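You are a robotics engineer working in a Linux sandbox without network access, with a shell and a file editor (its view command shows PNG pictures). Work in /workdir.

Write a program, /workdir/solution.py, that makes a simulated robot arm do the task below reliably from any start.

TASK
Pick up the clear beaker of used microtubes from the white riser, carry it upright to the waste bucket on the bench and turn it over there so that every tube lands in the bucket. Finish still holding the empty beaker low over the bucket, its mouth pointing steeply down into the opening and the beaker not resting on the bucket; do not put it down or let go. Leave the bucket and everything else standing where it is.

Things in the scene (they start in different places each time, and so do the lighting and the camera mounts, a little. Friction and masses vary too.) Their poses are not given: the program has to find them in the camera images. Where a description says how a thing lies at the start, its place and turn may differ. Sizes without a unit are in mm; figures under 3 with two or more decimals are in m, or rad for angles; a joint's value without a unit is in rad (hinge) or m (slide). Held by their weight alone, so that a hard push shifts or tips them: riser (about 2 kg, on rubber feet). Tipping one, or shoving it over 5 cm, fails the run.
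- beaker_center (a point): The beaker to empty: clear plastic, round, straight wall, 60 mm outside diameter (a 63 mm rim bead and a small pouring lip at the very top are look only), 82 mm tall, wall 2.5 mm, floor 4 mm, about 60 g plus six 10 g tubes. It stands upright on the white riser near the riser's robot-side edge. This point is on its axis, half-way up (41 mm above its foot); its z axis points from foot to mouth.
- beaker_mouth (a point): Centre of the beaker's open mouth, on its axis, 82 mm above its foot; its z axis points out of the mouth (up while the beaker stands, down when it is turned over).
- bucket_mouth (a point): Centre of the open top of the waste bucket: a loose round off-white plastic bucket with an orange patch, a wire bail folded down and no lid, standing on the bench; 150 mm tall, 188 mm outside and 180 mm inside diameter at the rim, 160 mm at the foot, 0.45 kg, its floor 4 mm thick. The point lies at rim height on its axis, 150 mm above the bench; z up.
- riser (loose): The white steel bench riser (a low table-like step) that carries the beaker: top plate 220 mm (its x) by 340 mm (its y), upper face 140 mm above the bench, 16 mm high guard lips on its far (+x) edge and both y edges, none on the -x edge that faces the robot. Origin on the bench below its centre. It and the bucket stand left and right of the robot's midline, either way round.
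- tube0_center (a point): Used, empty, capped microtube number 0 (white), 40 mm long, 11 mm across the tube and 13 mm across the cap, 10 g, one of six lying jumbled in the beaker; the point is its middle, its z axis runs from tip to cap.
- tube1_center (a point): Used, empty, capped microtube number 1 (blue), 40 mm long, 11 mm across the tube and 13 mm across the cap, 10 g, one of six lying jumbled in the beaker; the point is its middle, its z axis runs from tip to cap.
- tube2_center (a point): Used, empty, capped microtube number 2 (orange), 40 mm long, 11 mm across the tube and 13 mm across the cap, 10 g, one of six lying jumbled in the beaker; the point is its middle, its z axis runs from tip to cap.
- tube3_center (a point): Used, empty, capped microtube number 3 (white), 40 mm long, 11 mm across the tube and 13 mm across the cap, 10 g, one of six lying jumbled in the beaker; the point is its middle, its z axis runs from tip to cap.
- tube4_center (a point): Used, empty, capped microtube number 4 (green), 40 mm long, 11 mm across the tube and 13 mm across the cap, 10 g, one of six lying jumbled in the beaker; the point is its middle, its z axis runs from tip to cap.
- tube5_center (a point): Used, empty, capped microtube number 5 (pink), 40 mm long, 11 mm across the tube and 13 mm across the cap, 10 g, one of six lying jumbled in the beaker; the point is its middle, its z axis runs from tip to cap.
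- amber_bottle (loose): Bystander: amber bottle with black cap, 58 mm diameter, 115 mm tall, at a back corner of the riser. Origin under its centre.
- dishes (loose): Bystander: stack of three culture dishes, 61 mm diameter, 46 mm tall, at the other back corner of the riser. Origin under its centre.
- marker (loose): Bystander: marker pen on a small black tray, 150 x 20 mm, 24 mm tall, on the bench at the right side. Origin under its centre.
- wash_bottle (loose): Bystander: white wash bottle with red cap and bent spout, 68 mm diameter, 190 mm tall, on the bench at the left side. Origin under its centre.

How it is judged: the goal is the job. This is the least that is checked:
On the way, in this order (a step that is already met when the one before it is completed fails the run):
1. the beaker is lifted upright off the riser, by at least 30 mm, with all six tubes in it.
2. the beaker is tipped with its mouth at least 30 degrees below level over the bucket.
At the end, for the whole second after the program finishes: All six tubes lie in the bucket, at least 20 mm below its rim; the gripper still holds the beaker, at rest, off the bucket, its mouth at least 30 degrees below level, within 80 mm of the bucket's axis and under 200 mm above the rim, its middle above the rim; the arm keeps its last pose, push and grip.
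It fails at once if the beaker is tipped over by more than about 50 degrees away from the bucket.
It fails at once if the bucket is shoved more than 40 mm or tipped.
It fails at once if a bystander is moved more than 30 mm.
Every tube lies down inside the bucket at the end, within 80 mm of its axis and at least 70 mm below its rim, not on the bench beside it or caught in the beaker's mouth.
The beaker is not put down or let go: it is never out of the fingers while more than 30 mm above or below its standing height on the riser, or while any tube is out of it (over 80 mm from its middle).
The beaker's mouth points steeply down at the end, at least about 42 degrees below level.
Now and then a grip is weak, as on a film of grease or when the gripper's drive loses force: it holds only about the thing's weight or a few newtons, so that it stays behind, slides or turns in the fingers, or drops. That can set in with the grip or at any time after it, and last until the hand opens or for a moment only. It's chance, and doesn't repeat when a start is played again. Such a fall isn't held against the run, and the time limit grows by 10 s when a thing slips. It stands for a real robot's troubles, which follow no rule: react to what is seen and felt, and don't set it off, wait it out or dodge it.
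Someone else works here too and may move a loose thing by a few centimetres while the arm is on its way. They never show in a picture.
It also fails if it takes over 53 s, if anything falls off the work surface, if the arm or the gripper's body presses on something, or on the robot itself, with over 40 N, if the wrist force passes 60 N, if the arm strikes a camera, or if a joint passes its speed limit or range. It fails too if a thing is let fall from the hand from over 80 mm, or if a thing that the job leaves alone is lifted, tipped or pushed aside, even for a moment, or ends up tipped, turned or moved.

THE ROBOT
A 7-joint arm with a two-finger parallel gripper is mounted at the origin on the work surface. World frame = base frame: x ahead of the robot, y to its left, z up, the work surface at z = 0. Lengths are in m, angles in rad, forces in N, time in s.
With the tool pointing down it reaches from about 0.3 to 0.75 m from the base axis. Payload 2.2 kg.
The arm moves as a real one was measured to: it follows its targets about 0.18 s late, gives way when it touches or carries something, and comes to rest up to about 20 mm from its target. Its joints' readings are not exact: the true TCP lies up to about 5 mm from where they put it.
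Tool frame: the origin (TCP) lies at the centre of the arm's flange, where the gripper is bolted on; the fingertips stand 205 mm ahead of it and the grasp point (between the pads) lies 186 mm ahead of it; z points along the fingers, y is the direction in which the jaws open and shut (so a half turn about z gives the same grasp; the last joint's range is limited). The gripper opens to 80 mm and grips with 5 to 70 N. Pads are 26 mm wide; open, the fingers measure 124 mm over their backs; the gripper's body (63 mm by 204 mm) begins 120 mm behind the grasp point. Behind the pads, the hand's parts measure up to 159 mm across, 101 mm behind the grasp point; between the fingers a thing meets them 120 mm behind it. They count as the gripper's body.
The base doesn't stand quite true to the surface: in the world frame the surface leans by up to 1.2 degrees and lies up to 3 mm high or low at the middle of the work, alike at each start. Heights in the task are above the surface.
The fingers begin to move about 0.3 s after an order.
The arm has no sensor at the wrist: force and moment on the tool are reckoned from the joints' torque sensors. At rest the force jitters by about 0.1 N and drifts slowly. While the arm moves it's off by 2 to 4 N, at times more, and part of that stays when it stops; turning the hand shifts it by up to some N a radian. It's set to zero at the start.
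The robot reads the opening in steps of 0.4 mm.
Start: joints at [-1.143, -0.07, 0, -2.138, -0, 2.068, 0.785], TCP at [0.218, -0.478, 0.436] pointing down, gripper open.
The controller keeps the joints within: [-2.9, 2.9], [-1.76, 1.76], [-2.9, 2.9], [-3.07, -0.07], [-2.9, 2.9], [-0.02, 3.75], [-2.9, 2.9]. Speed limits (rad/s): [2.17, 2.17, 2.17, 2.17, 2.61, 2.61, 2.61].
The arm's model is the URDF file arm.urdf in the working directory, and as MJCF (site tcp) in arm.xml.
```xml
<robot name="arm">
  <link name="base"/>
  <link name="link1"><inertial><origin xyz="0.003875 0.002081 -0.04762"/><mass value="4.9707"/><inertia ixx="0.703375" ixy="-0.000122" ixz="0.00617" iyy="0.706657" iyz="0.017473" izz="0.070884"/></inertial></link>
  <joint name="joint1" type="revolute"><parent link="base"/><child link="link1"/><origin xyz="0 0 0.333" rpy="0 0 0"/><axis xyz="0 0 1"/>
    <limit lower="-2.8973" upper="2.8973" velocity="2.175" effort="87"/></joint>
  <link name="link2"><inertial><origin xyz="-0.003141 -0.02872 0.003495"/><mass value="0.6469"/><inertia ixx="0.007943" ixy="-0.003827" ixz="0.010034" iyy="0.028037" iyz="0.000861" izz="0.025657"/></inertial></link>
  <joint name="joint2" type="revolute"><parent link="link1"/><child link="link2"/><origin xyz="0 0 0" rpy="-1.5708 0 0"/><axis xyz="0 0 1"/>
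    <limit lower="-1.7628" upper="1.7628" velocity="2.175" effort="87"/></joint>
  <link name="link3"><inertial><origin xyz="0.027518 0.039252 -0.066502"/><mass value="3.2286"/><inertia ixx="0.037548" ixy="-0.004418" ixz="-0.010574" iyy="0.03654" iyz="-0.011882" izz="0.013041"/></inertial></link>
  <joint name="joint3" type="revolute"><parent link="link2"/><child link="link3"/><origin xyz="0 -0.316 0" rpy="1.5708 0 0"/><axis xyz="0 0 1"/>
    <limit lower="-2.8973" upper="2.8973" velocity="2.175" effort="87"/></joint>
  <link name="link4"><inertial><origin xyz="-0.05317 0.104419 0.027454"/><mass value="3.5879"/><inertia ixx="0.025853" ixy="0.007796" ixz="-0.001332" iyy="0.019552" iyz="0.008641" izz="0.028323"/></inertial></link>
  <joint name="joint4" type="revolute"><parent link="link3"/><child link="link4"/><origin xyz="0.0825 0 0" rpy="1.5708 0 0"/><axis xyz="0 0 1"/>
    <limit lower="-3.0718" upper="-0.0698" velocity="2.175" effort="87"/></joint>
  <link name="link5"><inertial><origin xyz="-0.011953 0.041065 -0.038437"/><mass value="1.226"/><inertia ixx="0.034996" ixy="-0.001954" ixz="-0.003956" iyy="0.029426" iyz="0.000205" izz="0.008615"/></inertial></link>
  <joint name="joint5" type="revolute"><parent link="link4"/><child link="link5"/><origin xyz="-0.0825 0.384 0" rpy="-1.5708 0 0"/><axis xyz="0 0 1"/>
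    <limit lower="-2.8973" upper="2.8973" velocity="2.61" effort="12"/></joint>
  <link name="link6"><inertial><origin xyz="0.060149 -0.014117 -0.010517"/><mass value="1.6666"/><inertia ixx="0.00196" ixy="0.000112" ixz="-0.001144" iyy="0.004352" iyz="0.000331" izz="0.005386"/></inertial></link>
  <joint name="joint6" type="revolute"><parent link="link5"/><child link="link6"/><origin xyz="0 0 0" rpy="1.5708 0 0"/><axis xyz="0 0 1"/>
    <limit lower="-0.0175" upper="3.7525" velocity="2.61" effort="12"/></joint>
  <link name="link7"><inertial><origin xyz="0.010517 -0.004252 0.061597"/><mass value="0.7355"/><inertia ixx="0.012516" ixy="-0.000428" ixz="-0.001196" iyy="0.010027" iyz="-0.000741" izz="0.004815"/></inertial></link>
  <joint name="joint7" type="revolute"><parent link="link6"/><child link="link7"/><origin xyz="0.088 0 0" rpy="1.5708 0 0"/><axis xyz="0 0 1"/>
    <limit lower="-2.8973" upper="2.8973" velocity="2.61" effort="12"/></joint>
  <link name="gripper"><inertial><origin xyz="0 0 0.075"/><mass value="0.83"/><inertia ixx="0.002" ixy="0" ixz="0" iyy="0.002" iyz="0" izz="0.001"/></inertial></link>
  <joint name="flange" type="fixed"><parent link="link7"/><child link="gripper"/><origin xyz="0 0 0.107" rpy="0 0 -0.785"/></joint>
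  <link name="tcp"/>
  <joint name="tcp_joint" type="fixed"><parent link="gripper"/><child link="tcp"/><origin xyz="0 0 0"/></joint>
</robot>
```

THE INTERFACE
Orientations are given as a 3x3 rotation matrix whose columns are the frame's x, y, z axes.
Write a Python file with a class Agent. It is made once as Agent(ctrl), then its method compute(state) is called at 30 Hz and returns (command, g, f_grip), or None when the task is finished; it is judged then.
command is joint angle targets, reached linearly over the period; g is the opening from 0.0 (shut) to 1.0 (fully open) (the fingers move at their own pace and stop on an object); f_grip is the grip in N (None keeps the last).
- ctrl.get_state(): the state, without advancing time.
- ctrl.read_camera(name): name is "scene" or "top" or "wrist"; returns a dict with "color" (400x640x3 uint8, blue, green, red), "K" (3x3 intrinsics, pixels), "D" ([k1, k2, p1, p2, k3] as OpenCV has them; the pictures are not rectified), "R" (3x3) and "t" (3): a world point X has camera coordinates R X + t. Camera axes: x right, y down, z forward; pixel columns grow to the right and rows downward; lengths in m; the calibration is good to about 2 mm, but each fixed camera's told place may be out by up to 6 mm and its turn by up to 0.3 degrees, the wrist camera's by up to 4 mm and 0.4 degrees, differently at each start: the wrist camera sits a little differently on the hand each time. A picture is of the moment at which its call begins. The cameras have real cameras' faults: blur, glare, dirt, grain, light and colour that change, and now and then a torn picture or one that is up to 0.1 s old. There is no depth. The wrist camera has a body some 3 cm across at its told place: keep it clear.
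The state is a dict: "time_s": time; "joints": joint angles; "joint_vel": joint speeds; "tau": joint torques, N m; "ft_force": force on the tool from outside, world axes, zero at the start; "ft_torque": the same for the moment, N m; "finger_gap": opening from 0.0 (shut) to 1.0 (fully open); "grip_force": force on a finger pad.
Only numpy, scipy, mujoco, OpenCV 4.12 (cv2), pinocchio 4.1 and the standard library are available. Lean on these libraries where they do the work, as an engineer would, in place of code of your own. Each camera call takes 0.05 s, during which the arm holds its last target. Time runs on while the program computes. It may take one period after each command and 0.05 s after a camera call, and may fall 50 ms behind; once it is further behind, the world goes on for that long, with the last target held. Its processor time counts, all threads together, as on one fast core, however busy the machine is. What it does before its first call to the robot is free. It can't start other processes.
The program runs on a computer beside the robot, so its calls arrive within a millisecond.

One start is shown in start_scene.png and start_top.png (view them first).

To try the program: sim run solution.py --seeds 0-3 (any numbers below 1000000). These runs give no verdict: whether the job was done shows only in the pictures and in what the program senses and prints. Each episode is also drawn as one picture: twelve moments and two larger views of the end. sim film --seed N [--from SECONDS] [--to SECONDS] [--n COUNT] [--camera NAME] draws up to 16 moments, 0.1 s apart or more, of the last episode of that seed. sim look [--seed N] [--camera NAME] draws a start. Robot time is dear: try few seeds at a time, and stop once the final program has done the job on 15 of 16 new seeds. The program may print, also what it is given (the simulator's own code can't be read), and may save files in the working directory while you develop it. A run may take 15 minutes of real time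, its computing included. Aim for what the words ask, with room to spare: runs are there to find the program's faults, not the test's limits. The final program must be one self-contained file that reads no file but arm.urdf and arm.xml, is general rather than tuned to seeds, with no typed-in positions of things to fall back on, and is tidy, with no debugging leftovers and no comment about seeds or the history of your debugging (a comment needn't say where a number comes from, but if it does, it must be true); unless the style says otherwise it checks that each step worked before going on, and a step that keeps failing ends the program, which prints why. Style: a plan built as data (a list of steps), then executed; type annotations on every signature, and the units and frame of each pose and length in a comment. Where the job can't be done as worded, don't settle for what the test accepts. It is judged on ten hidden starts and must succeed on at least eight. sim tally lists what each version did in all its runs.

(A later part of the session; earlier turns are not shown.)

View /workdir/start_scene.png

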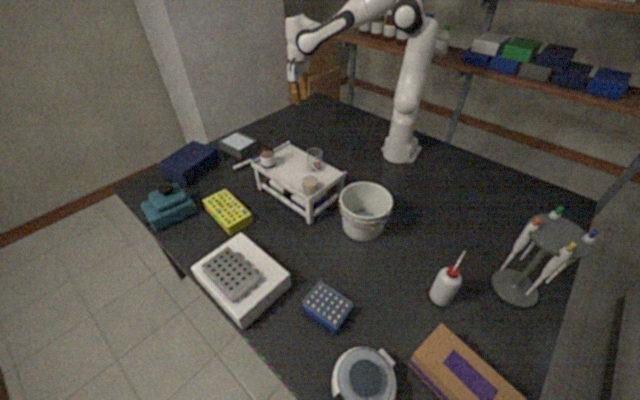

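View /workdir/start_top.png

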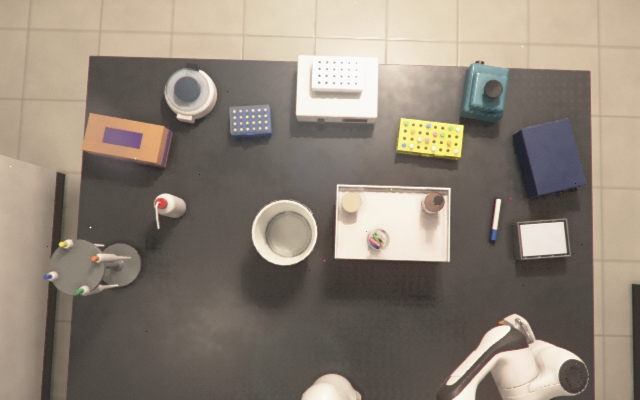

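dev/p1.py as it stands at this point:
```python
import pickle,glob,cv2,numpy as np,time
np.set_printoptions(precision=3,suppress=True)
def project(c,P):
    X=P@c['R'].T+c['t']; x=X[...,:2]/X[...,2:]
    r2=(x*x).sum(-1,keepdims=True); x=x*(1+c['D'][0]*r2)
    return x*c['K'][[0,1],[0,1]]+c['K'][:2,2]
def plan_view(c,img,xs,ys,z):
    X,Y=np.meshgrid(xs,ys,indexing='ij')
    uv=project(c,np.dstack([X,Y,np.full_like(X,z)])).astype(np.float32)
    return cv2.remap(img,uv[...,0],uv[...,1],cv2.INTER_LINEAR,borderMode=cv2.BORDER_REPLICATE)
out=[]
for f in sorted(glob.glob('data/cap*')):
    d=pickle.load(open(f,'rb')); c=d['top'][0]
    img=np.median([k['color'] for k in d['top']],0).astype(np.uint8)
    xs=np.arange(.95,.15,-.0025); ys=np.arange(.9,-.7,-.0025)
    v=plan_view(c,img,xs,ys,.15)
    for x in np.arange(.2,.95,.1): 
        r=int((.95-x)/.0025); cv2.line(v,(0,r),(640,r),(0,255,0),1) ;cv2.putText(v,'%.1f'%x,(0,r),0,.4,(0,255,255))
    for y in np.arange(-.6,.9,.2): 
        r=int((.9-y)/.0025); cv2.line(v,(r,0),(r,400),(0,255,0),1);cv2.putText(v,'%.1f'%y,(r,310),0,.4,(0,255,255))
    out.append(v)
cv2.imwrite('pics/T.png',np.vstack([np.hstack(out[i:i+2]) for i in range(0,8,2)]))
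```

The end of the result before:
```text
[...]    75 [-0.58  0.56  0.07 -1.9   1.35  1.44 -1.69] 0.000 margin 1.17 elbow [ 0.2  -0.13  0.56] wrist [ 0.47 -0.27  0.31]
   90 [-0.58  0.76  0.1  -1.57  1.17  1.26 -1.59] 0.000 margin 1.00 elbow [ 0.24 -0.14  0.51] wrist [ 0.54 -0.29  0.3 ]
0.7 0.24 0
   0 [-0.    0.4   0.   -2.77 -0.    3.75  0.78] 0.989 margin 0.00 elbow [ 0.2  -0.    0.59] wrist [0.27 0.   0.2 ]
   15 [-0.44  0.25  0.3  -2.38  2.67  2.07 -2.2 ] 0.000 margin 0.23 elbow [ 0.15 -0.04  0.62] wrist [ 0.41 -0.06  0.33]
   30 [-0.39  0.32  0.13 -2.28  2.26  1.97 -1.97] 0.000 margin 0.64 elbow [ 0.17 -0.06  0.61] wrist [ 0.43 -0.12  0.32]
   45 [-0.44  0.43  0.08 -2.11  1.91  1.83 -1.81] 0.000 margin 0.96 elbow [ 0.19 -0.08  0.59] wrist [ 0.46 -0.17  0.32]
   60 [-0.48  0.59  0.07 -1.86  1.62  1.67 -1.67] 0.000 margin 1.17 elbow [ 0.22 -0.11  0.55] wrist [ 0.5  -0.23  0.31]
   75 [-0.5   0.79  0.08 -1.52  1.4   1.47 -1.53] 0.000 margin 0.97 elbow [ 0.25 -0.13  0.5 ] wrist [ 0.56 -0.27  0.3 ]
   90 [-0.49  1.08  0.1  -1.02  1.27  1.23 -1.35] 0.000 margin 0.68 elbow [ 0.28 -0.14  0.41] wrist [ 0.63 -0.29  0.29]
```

```bash
cd /workdir; cat > dev/core.py <<'E'
"""Empty a beaker of microtubes into the waste bucket.

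The beaker is gripped from the side, carried upright and rolled over about the tool axis.
Units: m, rad, s, N. Positions and rotations are in the world (base) frame unless a comment
says otherwise. The "grasp point" is the point between the pads.
"""
from __future__ import annotations

import itertools
from dataclasses import dataclass, field
from typing import Any, Callable, Generator, Optional

import cv2
import mujoco
import numpy as np
from scipy.interpolate import CubicSpline
from scipy.optimize import least_squares
from scipy.spatial.transform import Rotation

cv2.setNumThreads(1)

Array = np.ndarray
UP = np.array([0.0, 0.0, 1.0])
PERIOD = 1 / 30  # s

# Sizes of things, m.
BEAKER_RADIUS, BEAKER_HEIGHT = 0.030, 0.082
BUCKET_RADIUS, BUCKET_HEIGHT = 0.094, 0.150
RISER_HALF = np.array([0.110, 0.170])  # along the riser's x and y
RISER_HEIGHT, RISER_LIP = 0.140, 0.016
BOTTLE_HEIGHT, DISHES_HEIGHT = 0.115, 0.046
CORNER_RADIUS = 0.040  # keep-out radius that covers a bystander in a back corner of the riser

# The hand, m, tool frame.
GRASP_POINT = np.array([0.0, 0.0, 0.186])
FINGERTIP_Z, FULL_GAP = 0.205, 0.080

GRASP_PITCH = np.radians(20)  # tool axis below level while the beaker is upright
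STANDOFF = 0.10               # m back along the tool axis, where the beaker is first measured


class StepFailed(Exception):
    """A step's check did not pass; the message says why."""


# ------------------------------------------------------------------ geometry and planning

@dataclass(frozen=True)
class Pose:
    p: Array  # grasp point, m, world
    R: Array  # tool axes as columns, world

    def shifted(self, offset: Array) -> Pose:
        """The pose moved by offset (m, world)."""
        return Pose(self.p + offset, self.R)

    def backed(self, distance: float) -> Pose:
        """The pose drawn back along the tool axis by distance (m)."""
        return self.shifted(-distance * self.R[:, 2])


def tool_rotation(heading: float, pitch: float, roll: float = 0.0) -> Array:
    """Tool axes (world) for a heading from +x, a pitch below level and a roll about the tool
    axis, all in rad. With no roll the jaws are level and the wrist camera is on top."""
    return Rotation.from_euler("ZYZ", [heading, np.pi / 2 + pitch, np.pi + roll]).as_matrix()


BEAKER_AXIS = tool_rotation(0.0, GRASP_PITCH).T @ UP  # of the held beaker, tool frame


@dataclass
class Riser:
    xy: Array         # centre, m, world
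    yaw: float        # rad about world z
    bottle_side: int  # sign of the riser-frame y of the corner with the tall bottle

    def to_world(self, local: Array) -> Array:
        """World xy (m) of riser-frame xy points (m)."""
        c, s = np.cos(self.yaw), np.sin(self.yaw)
        return self.xy + local @ np.array([[c, s], [-s, c]])

    def corner(self, side: int) -> Array:
        """Centre (m, world xy) of the keep-out in a back corner."""
        return self.to_world((RISER_HALF - CORNER_RADIUS) * [1, side])


class Arm:
    """Kinematics of the arm, and its distance from itself, the bench, the riser and the bucket."""

    SENSE = 0.05  # m, distances beyond this are not measured
    # Capsules that wrap the links: body, end points (m, body frame), radius (m).
    CAPSULES = [
        ("link1", [0, 0, -0.33, 0, 0, 0], 0.07), ("link2", [0, 0, -0.06, 0, 0, 0.06], 0.06),
        ("link3", [0, 0, -0.22, 0, 0, -0.07], 0.06), ("link4", [0, 0, -0.06, 0, 0, 0.06], 0.06),
        ("link5", [0, 0, -0.31, 0, 0, -0.21], 0.06), ("link5", [0, 0.08, -0.2, 0, 0.08, 0], 0.04),
        ("link6", [0, 0, -0.04, 0, 0, 0.01], 0.055), ("link7", [0, 0, -0.05, 0, 0, 0.08], 0.048),
        ("link7", [0, 0, 0.082, 0.042, 0.042, 0.082], 0.03),
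    ]
    # Boxes that wrap the hand: centre and half sizes (m, tool frame).
    HAND_BOXES = [([0, 0, 0.033], [0.032, 0.102, 0.033]), ([0, 0, 0.080], [0.020, 0.080, 0.015]),
                  ([0, 0, 0.125], [0.013, 0.062, 0.030])]

    def __init__(self) -> None:
        spec = mujoco.MjSpec.from_file("arm.xml")
        kind = mujoco.mjtGeom
        thing, column = 1, 2  # collision groups: what stands on the bench, and the first links

        def add(body: Any, is_a: int, meets: int, **shape: Any) -> None:
            body.add_geom(contype=is_a, conaffinity=meets, margin=self.SENSE, **shape)

        for name, ends, radius in self.CAPSULES:
            is_a = column if name in ("link1", "link2") else 0
            meets = {"link5": thing | column, "link6": thing | column, "link7": thing | column,
                     "link4": thing}.get(name, 0)
            add(spec.body(name), is_a, meets, type=kind.mjGEOM_CAPSULE, fromto=ends, size=[radius, 0, 0])
        hand = spec.body("gripper")
        for centre, half in self.HAND_BOXES:
            add(hand, 0, thing | column, type=kind.mjGEOM_BOX, pos=centre, size=half)
        add(hand, 0, thing | column, type=kind.mjGEOM_SPHERE, size=[0.02, 0, 0], name="camera")
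        add(spec.worldbody, thing, 0, type=kind.mjGEOM_PLANE, size=[2, 2, 0.1])

        riser, bucket, bottle, dishes = (spec.worldbody.add_body(mocap=True) for _ in range(4))
        add(riser, thing, 0, type=kind.mjGEOM_BOX, size=[*RISER_HALF, RISER_HEIGHT])
        for side in (-1, 1):
            add(riser, thing, 0, type=kind.mjGEOM_BOX, pos=[0, side * RISER_HALF[1], RISER_HEIGHT],
                size=[RISER_HALF[0], 0.003, RISER_LIP])
        for body, radius, top in ((bucket, BUCKET_RADIUS + 0.005, BUCKET_HEIGHT),
                                  (bottle, CORNER_RADIUS, RISER_HEIGHT + BOTTLE_HEIGHT),
                                  (dishes, CORNER_RADIUS, RISER_HEIGHT + DISHES_HEIGHT)):
            add(body, thing, 0, type=kind.mjGEOM_CYLINDER, size=[radius, top, 0])
        self.spec_camera = spec.geom("camera")
        self.spec_camera.pos = [0.072, 0, 0.021]
        self.model = spec.compile()
        self.data = mujoco.MjData(self.model)
        self.low, self.high = self.model.jnt_range.T

    def place(self, riser: Riser, bucket: Array) -> None:
        """Stand the obstacles where they were seen (bucket: m, world xy)."""
        self.data.mocap_pos[:, :2] = [riser.xy, bucket, riser.corner(riser.bottle_side),
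                                      riser.corner(-riser.bottle_side)]
        self.data.mocap_quat[0] = [np.cos(riser.yaw / 2), 0, 0, np.sin(riser.yaw / 2)]

    def fk(self, q: Array) -> Pose:
        self.data.qpos[:] = q
        mujoco.mj_kinematics(self.model, self.data)
        R = self.data.site_xmat[0].reshape(3, 3).copy()
        return Pose(self.data.site_xpos[0] + R @ GRASP_POINT, R)

    def ik(self, goal: Pose, seed: Array) -> Optional[Array]:
        """Joints near seed that reach goal with joint 3 at zero, or None."""
        q, jac, free = seed.copy(), np.zeros((6, 7)), [0, 1, 3, 4, 5, 6]
        q[2] = 0.0
        quat, error = np.zeros(4), np.zeros(6)
        for _ in range(40):
            now = self.fk(q)
            error[:3] = goal.p - now.p
            mujoco.mju_mat2Quat(quat, (goal.R @ now.R.T).ravel())
            mujoco.mju_quat2Vel(error[3:], quat, 1.0)
            if np.abs(error).max() < 1e-4:
                return q
            mujoco.mj_comPos(self.model, self.data)
            mujoco.mj_jac(self.model, self.data, jac[:3], jac[3:], now.p, self.model.site_bodyid[0])
            J = jac[:, free]
            dq = np.linalg.solve(J.T @ J + 1e-5 * np.eye(6), J.T @ error)
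            q[free] += dq * min(1.0, 0.4 / np.abs(dq).max())
            q = np.clip(q, self.low + 0.05, self.high - 0.05)
        return None

    def follow(self, poses: list[Pose], seed: Array) -> Optional[Array]:
        """Joints (one row per pose) that run through poses from seed, or None."""
        path = []
        for pose in poses:
            seed = self.ik(pose, seed)
            if seed is None:
                return None
            path.append(seed)
        return np.array(path)

    def clearance(self, path: Array) -> float:
        """Least distance (m) from an obstacle along a joint path; the fingertips don't count."""
        least = self.SENSE
        for q in path:
            self.fk(q)
            mujoco.mj_collision(self.model, self.data)
            least = min(least, self.data.contact.dist.min(initial=least))
        return float(least)

    def merit(self, path: Optional[Array]) -> float:
        """1 for a path with ample room to obstacles and joint limits, 0 or less for none."""
        if path is None:
            return -np.inf
        joint_room = np.minimum(path - self.low, self.high - path).min()  # rad
        return min(self.clearance(path) / 0.035, joint_room / 0.25, 1.0)


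def side_posture(xy: Array) -> Array:
    """Rough joints, as an IK seed, for a hand that points ahead and to the left at xy (m, world)."""
    return np.array([np.arctan2(xy[1], xy[0]) - 0.4, 0.1, 0.0, -2.5, 1.8, 2.0, -1.8])


def grasp_pose(foot: Array, heading: float) -> Pose:
    """The hand around the middle of a beaker whose foot is at foot (m, world)."""
    return Pose(foot + UP * BEAKER_HEIGHT / 2, tool_rotation(heading, GRASP_PITCH))


def plan_grasp(arm: Arm, foot: Array) -> tuple[float, float]:
    """The heading (rad, world) with the most room for taking the beaker at foot, and its merit."""
    best = (0.0, -np.inf)
    for slant in np.radians([45, 40, 50, 35, 55, 30, 60, 25, 65, 20, 70, 15, 80]):
        heading = np.arctan2(foot[1], foot[0]) + slant
        grasp = grasp_pose(foot, heading)
        poses = [grasp.backed(d) for d in np.linspace(-0.01, STANDOFF, 4)]
        merit = arm.merit(arm.follow(poses, side_posture(foot)))
        if merit > best[1] + 0.02:
            best = (heading, merit)
    return best


@dataclass(frozen=True)
class Pour:
    """How the beaker is turned over: the hand rolls half a turn while its pitch flattens."""
    heading: float  # rad, world
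    height: float   # m, grasp point above the bucket's rim at the end
    rise: float     # m, extra height while the hand's wide body swings through
    shift: float    # m, of the beaker's mouth to the hand's left of the bucket's axis

    END_PITCH = np.radians(5)

    def pose(self, bucket: Array, roll: float) -> Pose:
        """The hand at roll (rad, 0..pi) over the bucket (m, world xy)."""
        late = np.clip(roll / (np.pi / 2) - 1, 0, 1) ** 2
        R = tool_rotation(self.heading, GRASP_PITCH + late * (self.END_PITCH - GRASP_PITCH), roll)
        axis = R @ BEAKER_AXIS
        left = np.array([-np.sin(self.heading), np.cos(self.heading)])
        xy = bucket + self.shift * left - axis[:2] * (BEAKER_HEIGHT / 2 + 0.010)
        return Pose(np.array([*xy, BUCKET_HEIGHT + self.height + (1 - late) * self.rise]), R)

    def poses(self, bucket: Array, start: float = 0.0, stop: float = np.pi) -> list[Pose]:
        return [self.pose(bucket, roll) for roll in np.linspace(start, stop, 13)]


def plan_pour(arm: Arm, bucket: Array) -> tuple[Pour, float]:
    """The lowest pour with ample room over the bucket (m, world xy), and its merit."""
    best: tuple[Any, float] = (None, -np.inf)
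    for height, rise, shift in ((0.085, 0.0, 0.0), (0.085, 0.02, 0.0), (0.10, 0.02, 0.01),
                                (0.12, 0.02, 0.015), (0.14, 0.02, 0.015)):
        for slant in np.radians([45, 35, 55, 27, 20, 70]):
            pour = Pour(np.arctan2(bucket[1], bucket[0]) + slant, height, rise, shift)
            merit = arm.merit(arm.follow(pour.poses(bucket), side_posture(bucket)))
            if merit > best[1] + 0.05:
                best = (pour, merit)
            if best[1] > 0.85:
                return best
    return best


# ------------------------------------------------------------------ seeing

@dataclass
class View:
    """A picture with its calibration: a world point X is at R X + t (m) in the camera frame."""
    color: Array
    K: Array
    D: Array
    R: Array
    t: Array

    def project(self, points: Array) -> Array:
        """Pixels (..., 2) of points (..., 3; m, world)."""
        cam = points @ self.R.T + self.t
        xy = cam[..., :2] / cam[..., 2:]
        r2 = (xy * xy).sum(-1, keepdims=True)
        xy = xy * (1 + r2 * (self.D[0] + r2 * (self.D[1] + r2 * self.D[4])))
        return xy * np.diag(self.K)[:2] + self.K[:2, 2]

    def sample(self, points: Array, image: Optional[Array] = None) -> Array:
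        """The picture, or an image made from it, at a grid of points (n, m, 3; m, world)."""
        uv = self.project(points).astype(np.float32)
        image = self.color if image is None else image
        return cv2.remap(image, uv, None, cv2.INTER_LINEAR, borderMode=cv2.BORDER_REPLICATE)


CELL = 0.003  # m per cell of a plan view


def plan_grid(centre: Array, half: Array, z: float) -> Array:
    """Level grid of points (m, world) at height z that reaches half (m) from centre in x and y."""
    axes = [c + CELL * np.arange(-round(h / CELL), round(h / CELL) + 1) for c, h in zip(centre, half)]
    x, y = np.meshgrid(*axes, indexing="ij")
    return np.dstack([x, y, np.full_like(x, z)])


def edge_field(view: View, grid: Array) -> Array:
    """Direction of rising brightness on a plan grid (x, y parts); length 1 on any clear edge."""
    level = np.log(view.sample(grid).min(axis=2) + 10.0)
    level = cv2.GaussianBlur(level, (0, 0), 1.0)
    slope = np.dstack(np.gradient(level))
    return (slope / (np.linalg.norm(slope, axis=2, keepdims=True) + 0.04)).astype(np.float32)


def match_outline(edges: Array, outline: Array, inward: Array) -> tuple[tuple[int, int], float]:
    """Best cell and score (up to 1) for a bright shape given by outline points (m) and normals."""
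    cells = np.round(outline / CELL).astype(int)
    reach = np.abs(cells).max(axis=0)
    kernel = np.zeros((*(2 * reach + 1), 2), np.float32)
    np.add.at(kernel, tuple((cells + reach).T), inward / len(inward))
    score = sum(cv2.filter2D(edges[..., k], -1, kernel[..., k], borderType=cv2.BORDER_CONSTANT)
                for k in range(2))
    _, peak, _, (column, row) = cv2.minMaxLoc(score)
    return (row, column), peak


def find_bucket(view: View, centre: Array, half: Array) -> tuple[Array, float]:
    """The bucket's axis (m, world xy) within half (m) of centre, and the match's score."""
    grid = plan_grid(centre, half + BUCKET_RADIUS, BUCKET_HEIGHT)
    angles = np.linspace(0, 2 * np.pi, 180, endpoint=False)
    outward = np.c_[np.cos(angles), np.sin(angles)]
    cell, score = match_outline(edge_field(view, grid), (BUCKET_RADIUS + 0.003) * outward, -outward)
    return grid[cell][:2], score


def find_riser(view: View, centre: Array, half: Array) -> tuple[Riser, float]:
    """The riser within half (m) of centre (m, world xy), and the match's score."""
    grid = plan_grid(centre, half + RISER_HALF[1], RISER_HEIGHT + RISER_LIP / 2)
    edges = edge_field(view, grid)
    along = np.linspace(-1, 1, 80)[:, None]
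    normals = np.array([[1, 0], [-1, 0], [0, 1], [0, -1]])
    outline = np.vstack([(n + along * n[::-1]) * (RISER_HALF + 0.002) for n in normals])
    inward = -np.repeat(normals, len(along), axis=0)

    def match(yaw: float) -> tuple[float, float, tuple[int, int]]:
        turn = Riser(np.zeros(2), yaw, 1).to_world
        cell, score = match_outline(edges, turn(outline), turn(inward))
        return score, yaw, cell

    _, yaw, _ = max(match(yaw) for yaw in np.radians(np.arange(-42, 43, 3)))
    score, yaw, cell = max(match(yaw + step) for step in np.radians([-2, -1, 0, 1, 2]))
    riser = Riser(grid[cell][:2], yaw, 1)
    cap_z = RISER_HEIGHT + BOTTLE_HEIGHT
    darkest = [np.percentile(view.sample(plan_grid(riser.corner(side), np.full(2, 0.02), cap_z)), 10)
               for side in (1, -1)]
    riser.bottle_side = 1 if darkest[0] < darkest[1] else -1
    return riser, score


def find_tubes(view: View, riser: Riser) -> tuple[Array, float]:
    """The patch of mixed colours on the riser (m, world xy), and how far it stands out."""
    local = plan_grid(np.zeros(2), RISER_HALF - 0.008, 0.0)[..., :2]
    xy = riser.to_world(local)
    plate = np.log(view.sample(np.dstack([xy, np.full(xy.shape[:2], RISER_HEIGHT + 0.02)])) + 10.0)
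    detail = cv2.GaussianBlur(plate, (0, 0), 1.0) - cv2.GaussianBlur(plate, (0, 0), 3.0)
    green = np.abs(detail[..., 1] - (detail[..., 0] + detail[..., 2]) / 2)
    mixed = cv2.GaussianBlur(green + 0.2 * np.abs(detail.mean(axis=2)), (0, 0), 4.0)
    free = (np.abs(local) < RISER_HALF - 0.02).all(axis=2)
    for side in (1, -1):
        free &= np.linalg.norm(xy - riser.corner(side), axis=2) > CORNER_RADIUS + BEAKER_RADIUS
    cell = np.unravel_index(np.argmax(mixed * free), free.shape)
    return xy[cell], float(mixed[cell] / np.median(mixed[free]))
E
cat > dev/t1.py <<'E'
import sys; sys.path.insert(0,'dev')
from core import *
import pickle,glob,time
np.set_printoptions(precision=3,suppress=True,linewidth=150)
arm=Arm(); out=[]
print(tool_rotation(0,.3),BEAKER_AXIS)
for f in sorted(glob.glob('data/cap*')):
    d=pickle.load(open(f,'rb')); c=d['top'][0]
    v=View(np.median([k['color'] for k in d['top']],0).astype(np.float32),c['K'],np.array(c['D']),c['R'],c['t'])
    t=time.process_time()
    C,H=np.array([.55,0]),np.array([.2,.45])
    b,sb=find_bucket(v,C,H); r,sr=find_riser(v,C,H); k,sk=find_tubes(v,r)
    t1=time.process_time()
    arm.place(r,b); g=plan_grasp(arm,np.r_[k,.14]); p=plan_pour(arm,b)
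    print(b,'%.2f'%sb,r,'%.2f'%sr,k,'%.1f'%sk,'t %.2f %.2f'%(t1-t,time.process_time()-t1)); print('    ',g,p)
    im=cv2.resize(v.color.astype(np.uint8),None,fx=2,fy=2)
    def circ(xy,rad,z):
        a=np.linspace(0,6.3,30); P=np.c_[xy[0]+rad*np.cos(a),xy[1]+rad*np.sin(a),a*0+z]; cv2.polylines(im,[(v.project(P)*2+.5).round().astype(np.int32)],True,(0,0,255))
    circ(b,.094,.15);circ(k,.03,.16);circ(r.corner(r.bottle_side),.04,.22);circ(r.corner(-r.bottle_side),.04,.18)
    P=np.c_[r.to_world(RISER_HALF*[[1,1],[1,-1],[-1,-1],[-1,1]]),[.148]*4];cv2.polylines(im,[(v.project(P)*2+.5).round().astype(np.int32)],True,(0,0,255))
    out.append(im[270:600,330:1000])
cv2.imwrite('pics/T.png',np.vstack([np.hstack(out[i:i+2]) for i in range(0,8,2)]))
E
python dev/t1.py
```

View /workdir/pics/T.png

```text
[[ 0.296  0.     0.955]
 [ 0.    -1.     0.   ]
 [ 0.955  0.    -0.296]] [ 0.94   0.    -0.342]
[0.661 0.207] 0.85 Riser(xy=array([ 0.607, -0.111]), yaw=np.float64(0.22689280275926285), bottle_side=-1) 0.83 [ 0.544 -0.092] 77.2 t 0.28 0.05
     (np.float64(0.18213807582023703), np.float64(0.38923450631984835)) (Pour(heading=np.float64(0.7747266429229509), height=0.1, rise=0.02, shift=0.01), 1.0)
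[ 0.616 -0.297] 0.86 Riser(xy=array([0.709, 0.123]), yaw=np.float64(-0.20943951023931956), bottle_side=-1) 0.86 [0.67  0.141] 28.0 t 0.27 0.01
     (np.float64(1.4285509680849175), -11.740210458587299) (Pour(heading=np.float64(0.3361380507855679), height=0.085, rise=0.0, shift=0.0), 1.0)
[ 0.607 -0.105] 0.86 Riser(xy=array([0.643, 0.306]), yaw=np.float64(-0.24434609527920612), bottle_side=1) 0.77 [0.612 0.357] 22.3 t 0.27 0.01
     (np.float64(0.8767442089842723), 0.9765596278406511) (Pour(heading=np.float64(0.614111319144933), height=0.085, rise=0.0, shift=0.0), 1.0)
[0.529 0.174] 0.87 Riser(xy=array([ 0.484, -0.141]), yaw=np.float64(0.0349065850398866), bottle_side=1) 0.87 [ 0.427 -0.155] 25.8 t 0.27 0.08
     (np.float64(0.3503025556913039), -10.143047111886126) (Pour(heading=np.float64(0.6668414115348829), height=0.14, rise=0.02, shift=0.015), 0.9222786948861004)
[ 0.625 -0.258] 0.87 Riser(xy=array([0.625, 0.108]), yaw=np.float64(-0.20943951023931956), bottle_side=-1) 0.86 [0.596 0.172] 47.7 t 0.27 0.01
     (np.float64(0.8926794228474915), 1.0) (Pour(heading=np.float64(0.3939062353679358), height=0.085, rise=0.0, shift=0.0), 1.0)
[0.535 0.3  ] 0.84 Riser(xy=array([ 0.664, -0.174]), yaw=np.float64(-0.10471975511965978), bottle_side=-1) 0.86 [ 0.637 -0.147] 62.2 t 0.27 0.01
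     (np.float64(0.034894550165676386), -9.275333709727771) (Pour(heading=np.float64(1.2964554752954949), height=0.085, rise=0.0, shift=0.0), 1.0)
[ 0.523 -0.15 ] 0.86 Riser(xy=array([0.619, 0.144]), yaw=np.float64(-0.05235987755982989), bottle_side=-1) 0.86 [0.55  0.085] 22.1 t 0.27 0.02
     (np.float64(1.5488362019288917), -12.041110135772513) (Pour(heading=np.float64(0.9424209717357104), height=0.085, rise=0.0, shift=0.0), 1.0)
[0.58  0.234] 0.87 Riser(xy=array([ 0.652, -0.069]), yaw=np.float64(-0.13962634015954636), bottle_side=1) 0.86 [ 0.601 -0.089] 27.5 t 0.27 0.01
     (np.float64(0.20188497868529806), -9.841992438686022) (Pour(heading=np.float64(0.9943407277256279), height=0.085, rise=0.0, shift=0.0), 1.0)
```

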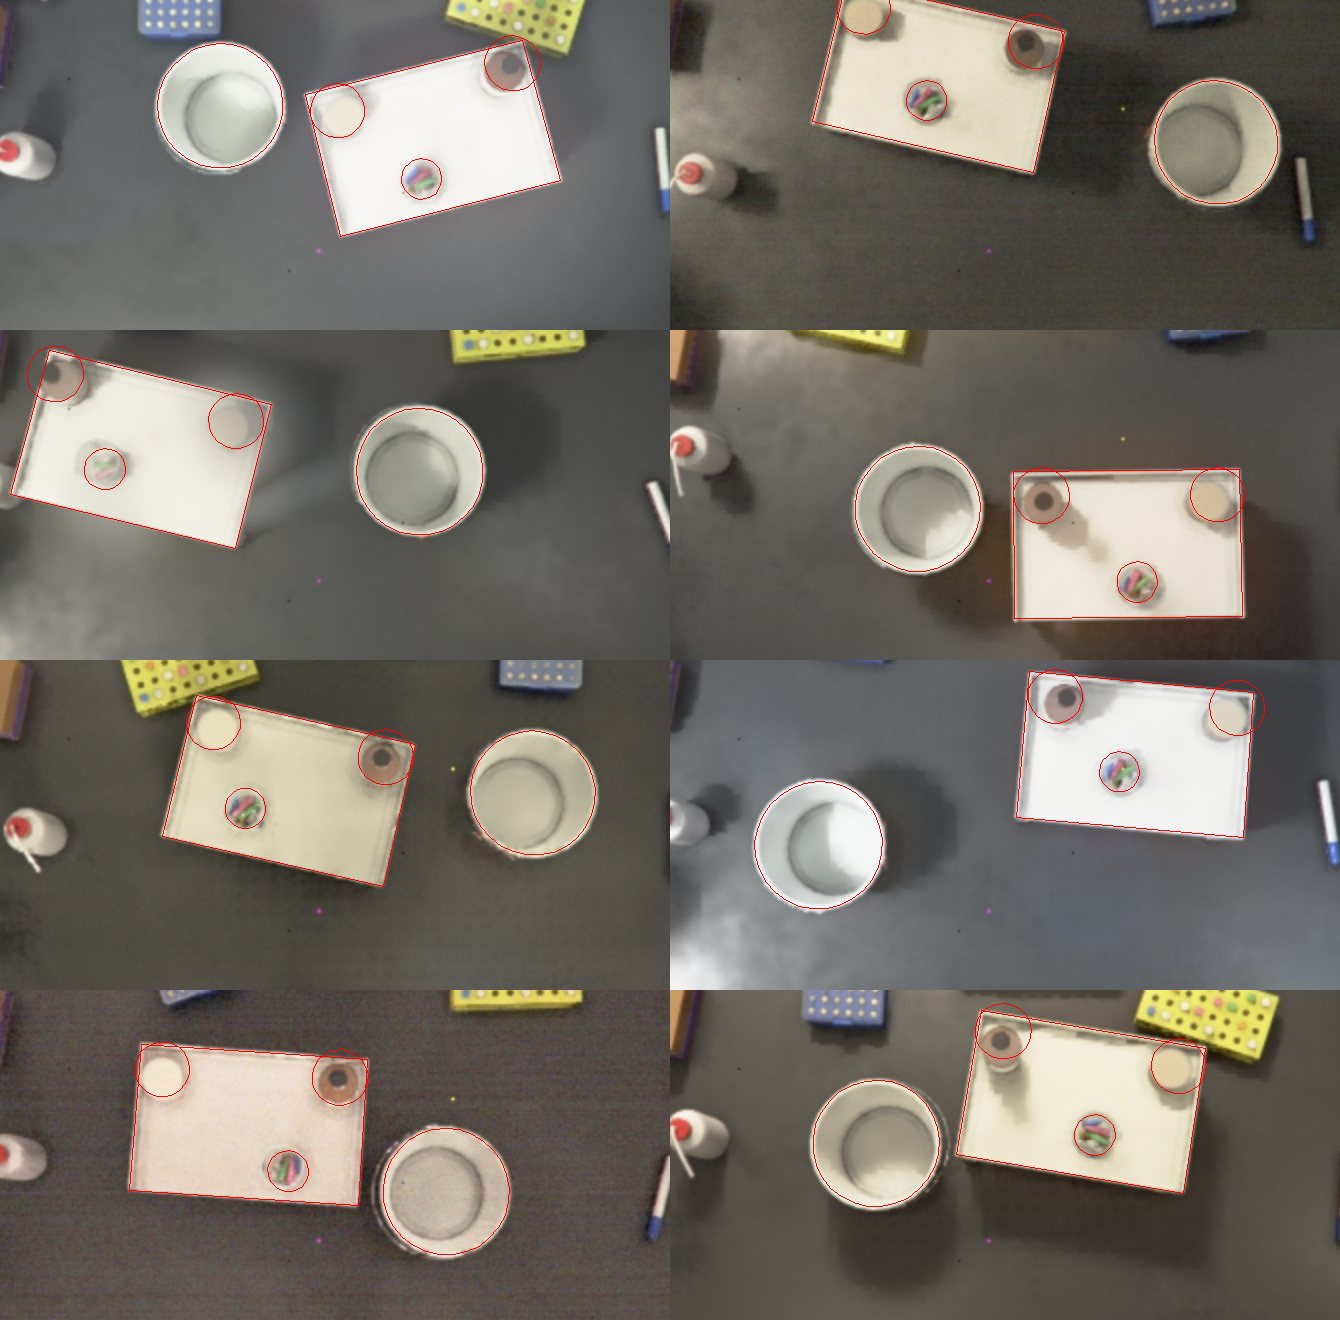

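```bash
cd /workdir; python - <<'E'
s=open('dev/core.py').read()
s=s.replace('''        for centre, half in self.HAND_BOXES:
            add(hand, 0, thing | column, type=kind.mjGEOM_BOX, pos=centre, size=half)
''','''        signs = np.array(list(itertools.product((-1, 1), repeat=3)))
        for k, (centre, half) in enumerate(self.HAND_BOXES):  # meshes give true distances to boxes
            spec.add_mesh(name=f"hand{k}", uservert=(centre + signs * half).ravel())
            add(hand, 0, thing | column, type=kind.mjGEOM_MESH, meshname=f"hand{k}")
''')
s=s.replace("(RISER_HALF - CORNER_RADIUS) * [1, side]","(RISER_HALF - CORNER_INSET) * [1, side]")
s=s.replace("CORNER_RADIUS = 0.040  # keep-out radius that covers a bystander in a back corner of the riser","CORNER_INSET, CORNER_RADIUS = 0.046, 0.036  # keep-out round a bystander in a back corner")
s=s.replace('''size=[0.02, 0, 0], name="camera")''','''size=[0.02, 0, 0], pos=WRIST_CAMERA)''')
s=s.replace('''        self.spec_camera = spec.geom("camera")
        self.spec_camera.pos = [0.072, 0, 0.021]
''','')
s=s.replace("FINGERTIP_Z, FULL","WRIST_CAMERA = np.array([0.072, 0.0, 0.021])\nFINGERTIP_Z, FULL")
open('dev/core.py','w').write(s)
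E
python dev/t1.py
```

```text
[[ 0.296  0.     0.955]
 [ 0.    -1.     0.   ]
 [ 0.955  0.    -0.296]] [ 0.94   0.    -0.342]
[0.661 0.207] 0.85 Riser(xy=array([ 0.607, -0.111]), yaw=np.float64(0.22689280275926285), bottle_side=-1) 0.83 [ 0.544 -0.092] 78.8 t 0.29 0.06
     (np.float64(0.6184703888188194), 1.0) (Pour(heading=np.float64(0.9143529830824972), height=0.1, rise=0.02, shift=0.01), 0.9333059556055074)
[ 0.616 -0.297] 0.86 Riser(xy=array([0.709, 0.123]), yaw=np.float64(-0.20943951023931956), bottle_side=-1) 0.86 [0.67  0.141] 28.8 t 0.28 0.02
     (np.float64(0.7304192672871858), 1.0) (Pour(heading=np.float64(0.3361380507855679), height=0.085, rise=0.0, shift=0.0), 1.0)
[ 0.607 -0.105] 0.86 Riser(xy=array([0.643, 0.306]), yaw=np.float64(-0.24434609527920612), bottle_side=1) 0.77 [0.612 0.357] 22.6 t 0.28 0.02
     (np.float64(0.7894777463845557), 1.0) (Pour(heading=np.float64(0.614111319144933), height=0.085, rise=0.0, shift=0.0), 1.0)
[0.529 0.174] 0.87 Riser(xy=array([ 0.484, -0.141]), yaw=np.float64(0.0349065850398866), bottle_side=1) 0.87 [ 0.427 -0.155] 26.8 t 0.28 0.09
     (np.float64(0.524835480890737), 0.9837022091369142) (Pour(heading=np.float64(0.6668414115348829), height=0.12, rise=0.02, shift=0.015), 0.9845961443536884)
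[ 0.625 -0.258] 0.87 Riser(xy=array([0.625, 0.108]), yaw=np.float64(-0.20943951023931956), bottle_side=-1) 0.86 [0.596 0.172] 48.9 t 0.28 0.02
     (np.float64(0.8926794228474915), 1.0) (Pour(heading=np.float64(0.3939062353679358), height=0.085, rise=0.0, shift=0.0), 1.0)
[0.535 0.3  ] 0.84 Riser(xy=array([ 0.664, -0.174]), yaw=np.float64(-0.10471975511965978), bottle_side=1) 0.86 [ 0.637 -0.147] 63.6 t 0.27 0.01
     (np.float64(0.5584933257639753), 1.0) (Pour(heading=np.float64(1.2964554752954949), height=0.085, rise=0.0, shift=0.0), 1.0)
[ 0.523 -0.15 ] 0.86 Riser(xy=array([0.619, 0.144]), yaw=np.float64(-0.05235987755982989), bottle_side=-1) 0.86 [0.55  0.085] 22.2 t 0.27 0.02
     (np.float64(0.9379709637308764), 0.930028067182426) (Pour(heading=np.float64(0.506088658737128), height=0.085, rise=0.0, shift=0.0), 1.0)
[0.58  0.234] 0.87 Riser(xy=array([ 0.652, -0.069]), yaw=np.float64(-0.13962634015954636), bottle_side=1) 0.86 [ 0.601 -0.089] 28.1 t 0.27 0.01
     (np.float64(0.20188497868529806), 1.0) (Pour(heading=np.float64(1.1688736529250607), height=0.085, rise=0.0, shift=0.0), 0.9091250205330025)
```

```bash
cd /workdir; python - <<'E'
s=open('dev/core.py').read()
a=s.index("    cap_z = RISER_HEIGHT + BOTTLE"); b=s.index("    return riser, score")
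s=s[:a]+'''    shade = [view.sample(plan_grid(riser.corner(side), np.full(2, 0.015), RISER_HEIGHT + 0.08)).mean()
             for side in (1, -1)]
    riser.bottle_side = 1 if shade[0] < shade[1] else -1
'''+s[b:]
open('dev/core.py','w').write(s)
E
python dev/t1.py | grep -o "bottle_side=.."|tr '\n' ' '
cat > dev/exp1_tail.py <<'E'

import pickle,time,os
class Agent:
    def __init__(s,ctrl):
        s.c=ctrl; s.arm=Arm(); s.g=s.run(); s.log=[]; s.pics=[]; s.bias=np.zeros(7)
    def compute(s,st):
        s.st=st
        r=next(s.g,None)
        if r is None:
            pickle.dump(dict(log=s.log,pics=s.pics),open('data/e1_%d.pkl'%(time.time()*1000%1e8),'wb')); return None
        s.log.append((st,r[0].copy(),s.q.copy())); return r
    def look(s,n,k=1,tag=''):
        cs=[s.c.read_camera(n) for _ in range(k)]; c=cs[-1]
        s.pics.append((tag,n,s.c.get_state(),cs))
        return View(np.median([x['color'] for x in cs],0).astype(np.float32),c['K'],np.array(c['D']),c['R'],c['t'])
    def move(s,path,T):
        path=np.vstack([s.q,path]); u=np.r_[0,np.cumsum(np.linalg.norm(np.diff(path,axis=0),axis=1)+1e-6)]; sp=CubicSpline(u/u[-1],path,bc_type='natural')
        for x in np.linspace(0,1,int(T*30)+1)[1:]:
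            s.q=sp(x**3*(10-15*x+6*x*x)); yield s.q+s.bias,1.,None
    def hold(s,T,gain=0):
        for i in range(int(T*30)):
            s.bias+=gain*(s.q-s.st['joints'])/30
            yield s.q+s.bias,1.,None
    def run(s):
        s.q=s.st['joints'].copy(); arm=s.arm
        v=s.look('top',3); C,H=np.array([.55,0]),np.array([.2,.45])
        b,sb=find_bucket(v,C,H); r,sr=find_riser(v,C,H); k,sk=find_tubes(v,r); arm.place(r,b)
        foot=np.r_[k,.14]; h,m=plan_grasp(arm,foot); g=grasp_pose(foot,h); s.pics.append(('info',foot,h,b,r.xy,r.yaw))
        pre=g.backed(.12)
        P=arm.follow([pre.shifted(UP*.1),pre.shifted(UP*.05),pre],side_posture(foot))
        print(foot,h,m,arm.clearance(np.linspace(s.q,P[0],20)))
        yield from s.move(P,3.5)
        def rep(t): print(t,(1000*(arm.fk(s.st['joints']).p-arm.fk(s.q).p)).round(1),(1000*(s.st['joints']-s.q)).round(1),s.st['ft_force'].round(1))
        yield from s.hold(.6); rep('open')
        for i in range(3):
            yield from s.hold(.4,2.5); rep('int')
        s.look('wrist',2,'pre'); s.look('top',2,'pre')
        yield from s.move(arm.follow([g.backed(.09),g.backed(.065)],s.q),.8)
        yield from s.hold(.4); rep('open')
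        for i in range(2):
            yield from s.hold(.4,2.5); rep('int')
        s.look('wrist',2,'near')
E
cat dev/core.py dev/exp1_tail.py > dev/exp1.py; sim run dev/exp1.py --seeds 0-3
```

```text
bottle_side=-1 bottle_side=-1 bottle_side=1) bottle_side=1) bottle_side=-1 bottle_side=1) bottle_side=-1 bottle_side=1) seed 0: ran (9.39 s, 0.34 s of it while the program computed)
  peaks (forces smoothed over 0.04 s; joint_speed as a share of its limit): {'wrist_N': 1.76, 'joint_speed': 0.57}
  printed:
    [0.6124083  0.35691314 0.14      ] 0.7894777463845557 1.0 0.05
    open [-4.   3.2 -5.7] [  7.    4.5   5.2   6.2 -21.4  24.7  32.8] [-5.1 -3.1 -4.3]
    int [-1.   2.1 -2.5] [ 3.4  4.6  3.   6.2 -9.1 12.6 15.2] [-5.3 -3.5 -5.2]
    int [ 1.5  0.  -0.5] [-0.4  4.5 -0.2  4.5 -0.1  0.8 -0.3] [-5.1 -3.9 -4.5]
    int [ 0.8  0.1 -1.1] [-0.4  4.5 -0.2  2.4  0.5 -1.2 -1.6] [-5.  -4.3 -4.5]
    open [-4.8 -6.9  1.4] [-12.7 -19.3  -0.2 -29.6  -2.1 -21.8  -4.8] [-5.1 -3.2 -4.6]
    int [-2.8 -4.   3.9] [ -9.4 -16.6  -0.2 -21.8  -1.  -21.8  -4.8] [-3.9 -3.2 -5. ]
    int [-0.1  1.1  0.9] [ -1.5   1.   -0.3  -3.2   0.7 -14.1  -4.8] [-4.  -3.7 -4.6]
seed 1: ran (9.38 s, 0.33 s of it while the program computed)
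  peaks (forces smoothed over 0.04 s; joint_speed as a share of its limit): {'wrist_N': 0.85, 'joint_speed': 0.52}
  printed:
    [ 0.54403752 -0.091668    0.14      ] 0.6184703888188194 1.0 0.05
    open [-5.5  3.7 -1.2] [-13.2  -5.5   6.2  -7.2 -19.2 -10.3  20.6] [-4.3  4.1  1.5]
    int [-3.   2.8 -0.9] [-8.1 -5.5  6.2 -7.2 -7.3 -3.4  9.3] [-4.1  3.   1.9]
    int [-1.1  2.2 -0.6] [-3.2 -5.6  5.4 -7.1  1.5  2.  -0.6] [-3.8  4.3  2.6]
    int [-0.4  0.2  0.6] [-0.5 -5.1  0.8 -3.7  1.5  1.9 -1. ] [-4.3  3.6  2.5]
    open [ 0.5  1.  -1.1] [ 7.   3.1 -4.   1.5 -0.3  1.3  0.3] [-3.4  3.4  1.5]
    int [ 0.6  0.8 -1. ] [ 7.   3.1 -4.2  1.8 -0.1  1.4  0.2] [-3.6  3.4  1.8]
    int [ 0.7  0.7 -0.8] [ 7.   3.1 -4.3  1.9  0.6  1.3 -0.2] [-3.2  3.2  1.9]
seed 2: ran (9.39 s, 0.34 s of it while the program computed)
  peaks (forces smoothed over 0.04 s; joint_speed as a share of its limit): {'wrist_N': 1.02, 'joint_speed': 0.52}
  printed:
    [0.66978901 0.14053562 0.14      ] 0.7304192672871858 1.0 0.05
    open [-5.5  3.6 -6.7] [  7.7  -5.4   5.8  -6.7 -18.   25.1  28.7] [-1.   0.6  1.7]
    int [-3.6  2.2 -3.1] [ 3.8 -5.4  3.  -6.7 -7.5 11.3 12.7] [-1.2  0.9  0.7]
    int [-1.8 -0.3  0.3] [-0.8 -5.3 -0.5 -6.   0.2 -0.8 -1. ] [-2.5  0.8  0.9]
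    int [-0.5 -0.4  1.2] [-0.8 -3.8 -0.5 -2.6  0.4 -1.1 -1.1] [-2.5  0.8  1.4]
    open [ 0.6 -0.6  1.8] [-14.8   9.1  -0.5   0.1  -2.9 -37.6  -6.5] [-2.6  0.8  1.3]
    int [ 1.1 -2.3 -0.4] [-11.1   9.1  -0.5   2.3  -1.8 -20.8  -6.6] [-2.6  0.9  1. ]
    int [ 1.3  0.3 -2.5] [ 0.5  9.1 -0.5  5.4  1.1 -1.8 -6.6] [-2.2  0.3  0.3]
seed 3: ran (9.38 s, 0.33 s of it while the program computed)
  peaks (forces smoothed over 0.04 s; joint_speed as a share of its limit): {'wrist_N': 0.86, 'joint_speed': 0.54}
  printed:
    [ 0.42745352 -0.15498196  0.14      ] 0.524835480890737 0.9837022091369142 0.05
    open [-5.   3.6 -0.1] [-10.4  -6.5   0.   -4.8 -19.1 -10.8  19.7] [-2.   0.1 -1.3]
    int [-2.4  2.1  0.3] [-4.8 -6.5 -0.  -4.8 -8.  -4.3 10. ] [-2.9  0.3 -2.1]
    int [-0.4  1.2  0.2] [ 0.2 -5.9  0.  -4.8  0.3  1.   0.6] [-1.5  0.1 -2.2]
    int [-0.4  1.2 -0.5] [ 0.1 -3.  -0.  -4.8  1.3  1.4 -1.9] [-0.8  0.  -2. ]
    open [ 3.4 -1.6 -0.4] [ 6.3 14.5  1.2 15.9 -2.3  0.2  3.3] [-2.5 -0.9 -1.7]
    int [ 3.1 -1.  -1.2] [ 6.3 14.5  1.2 13.2 -0.6  1.   1.3] [-2.1 -1.5 -1.7]
    int [ 2.   0.8 -3. ] [ 5.9 14.5  1.2  7.   1.8  2.  -3.2] [-1.6 -0.7 -1.7]
seed 0 drawn, picture: /workdir/pics/film_12_0.png
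seed 1 drawn, picture: /workdir/pics/film_12_1.png
seed 2 drawn, picture: /workdir/pics/film_12_2.png
seed 3 drawn, picture: /workdir/pics/film_12_3.png
4 run
```

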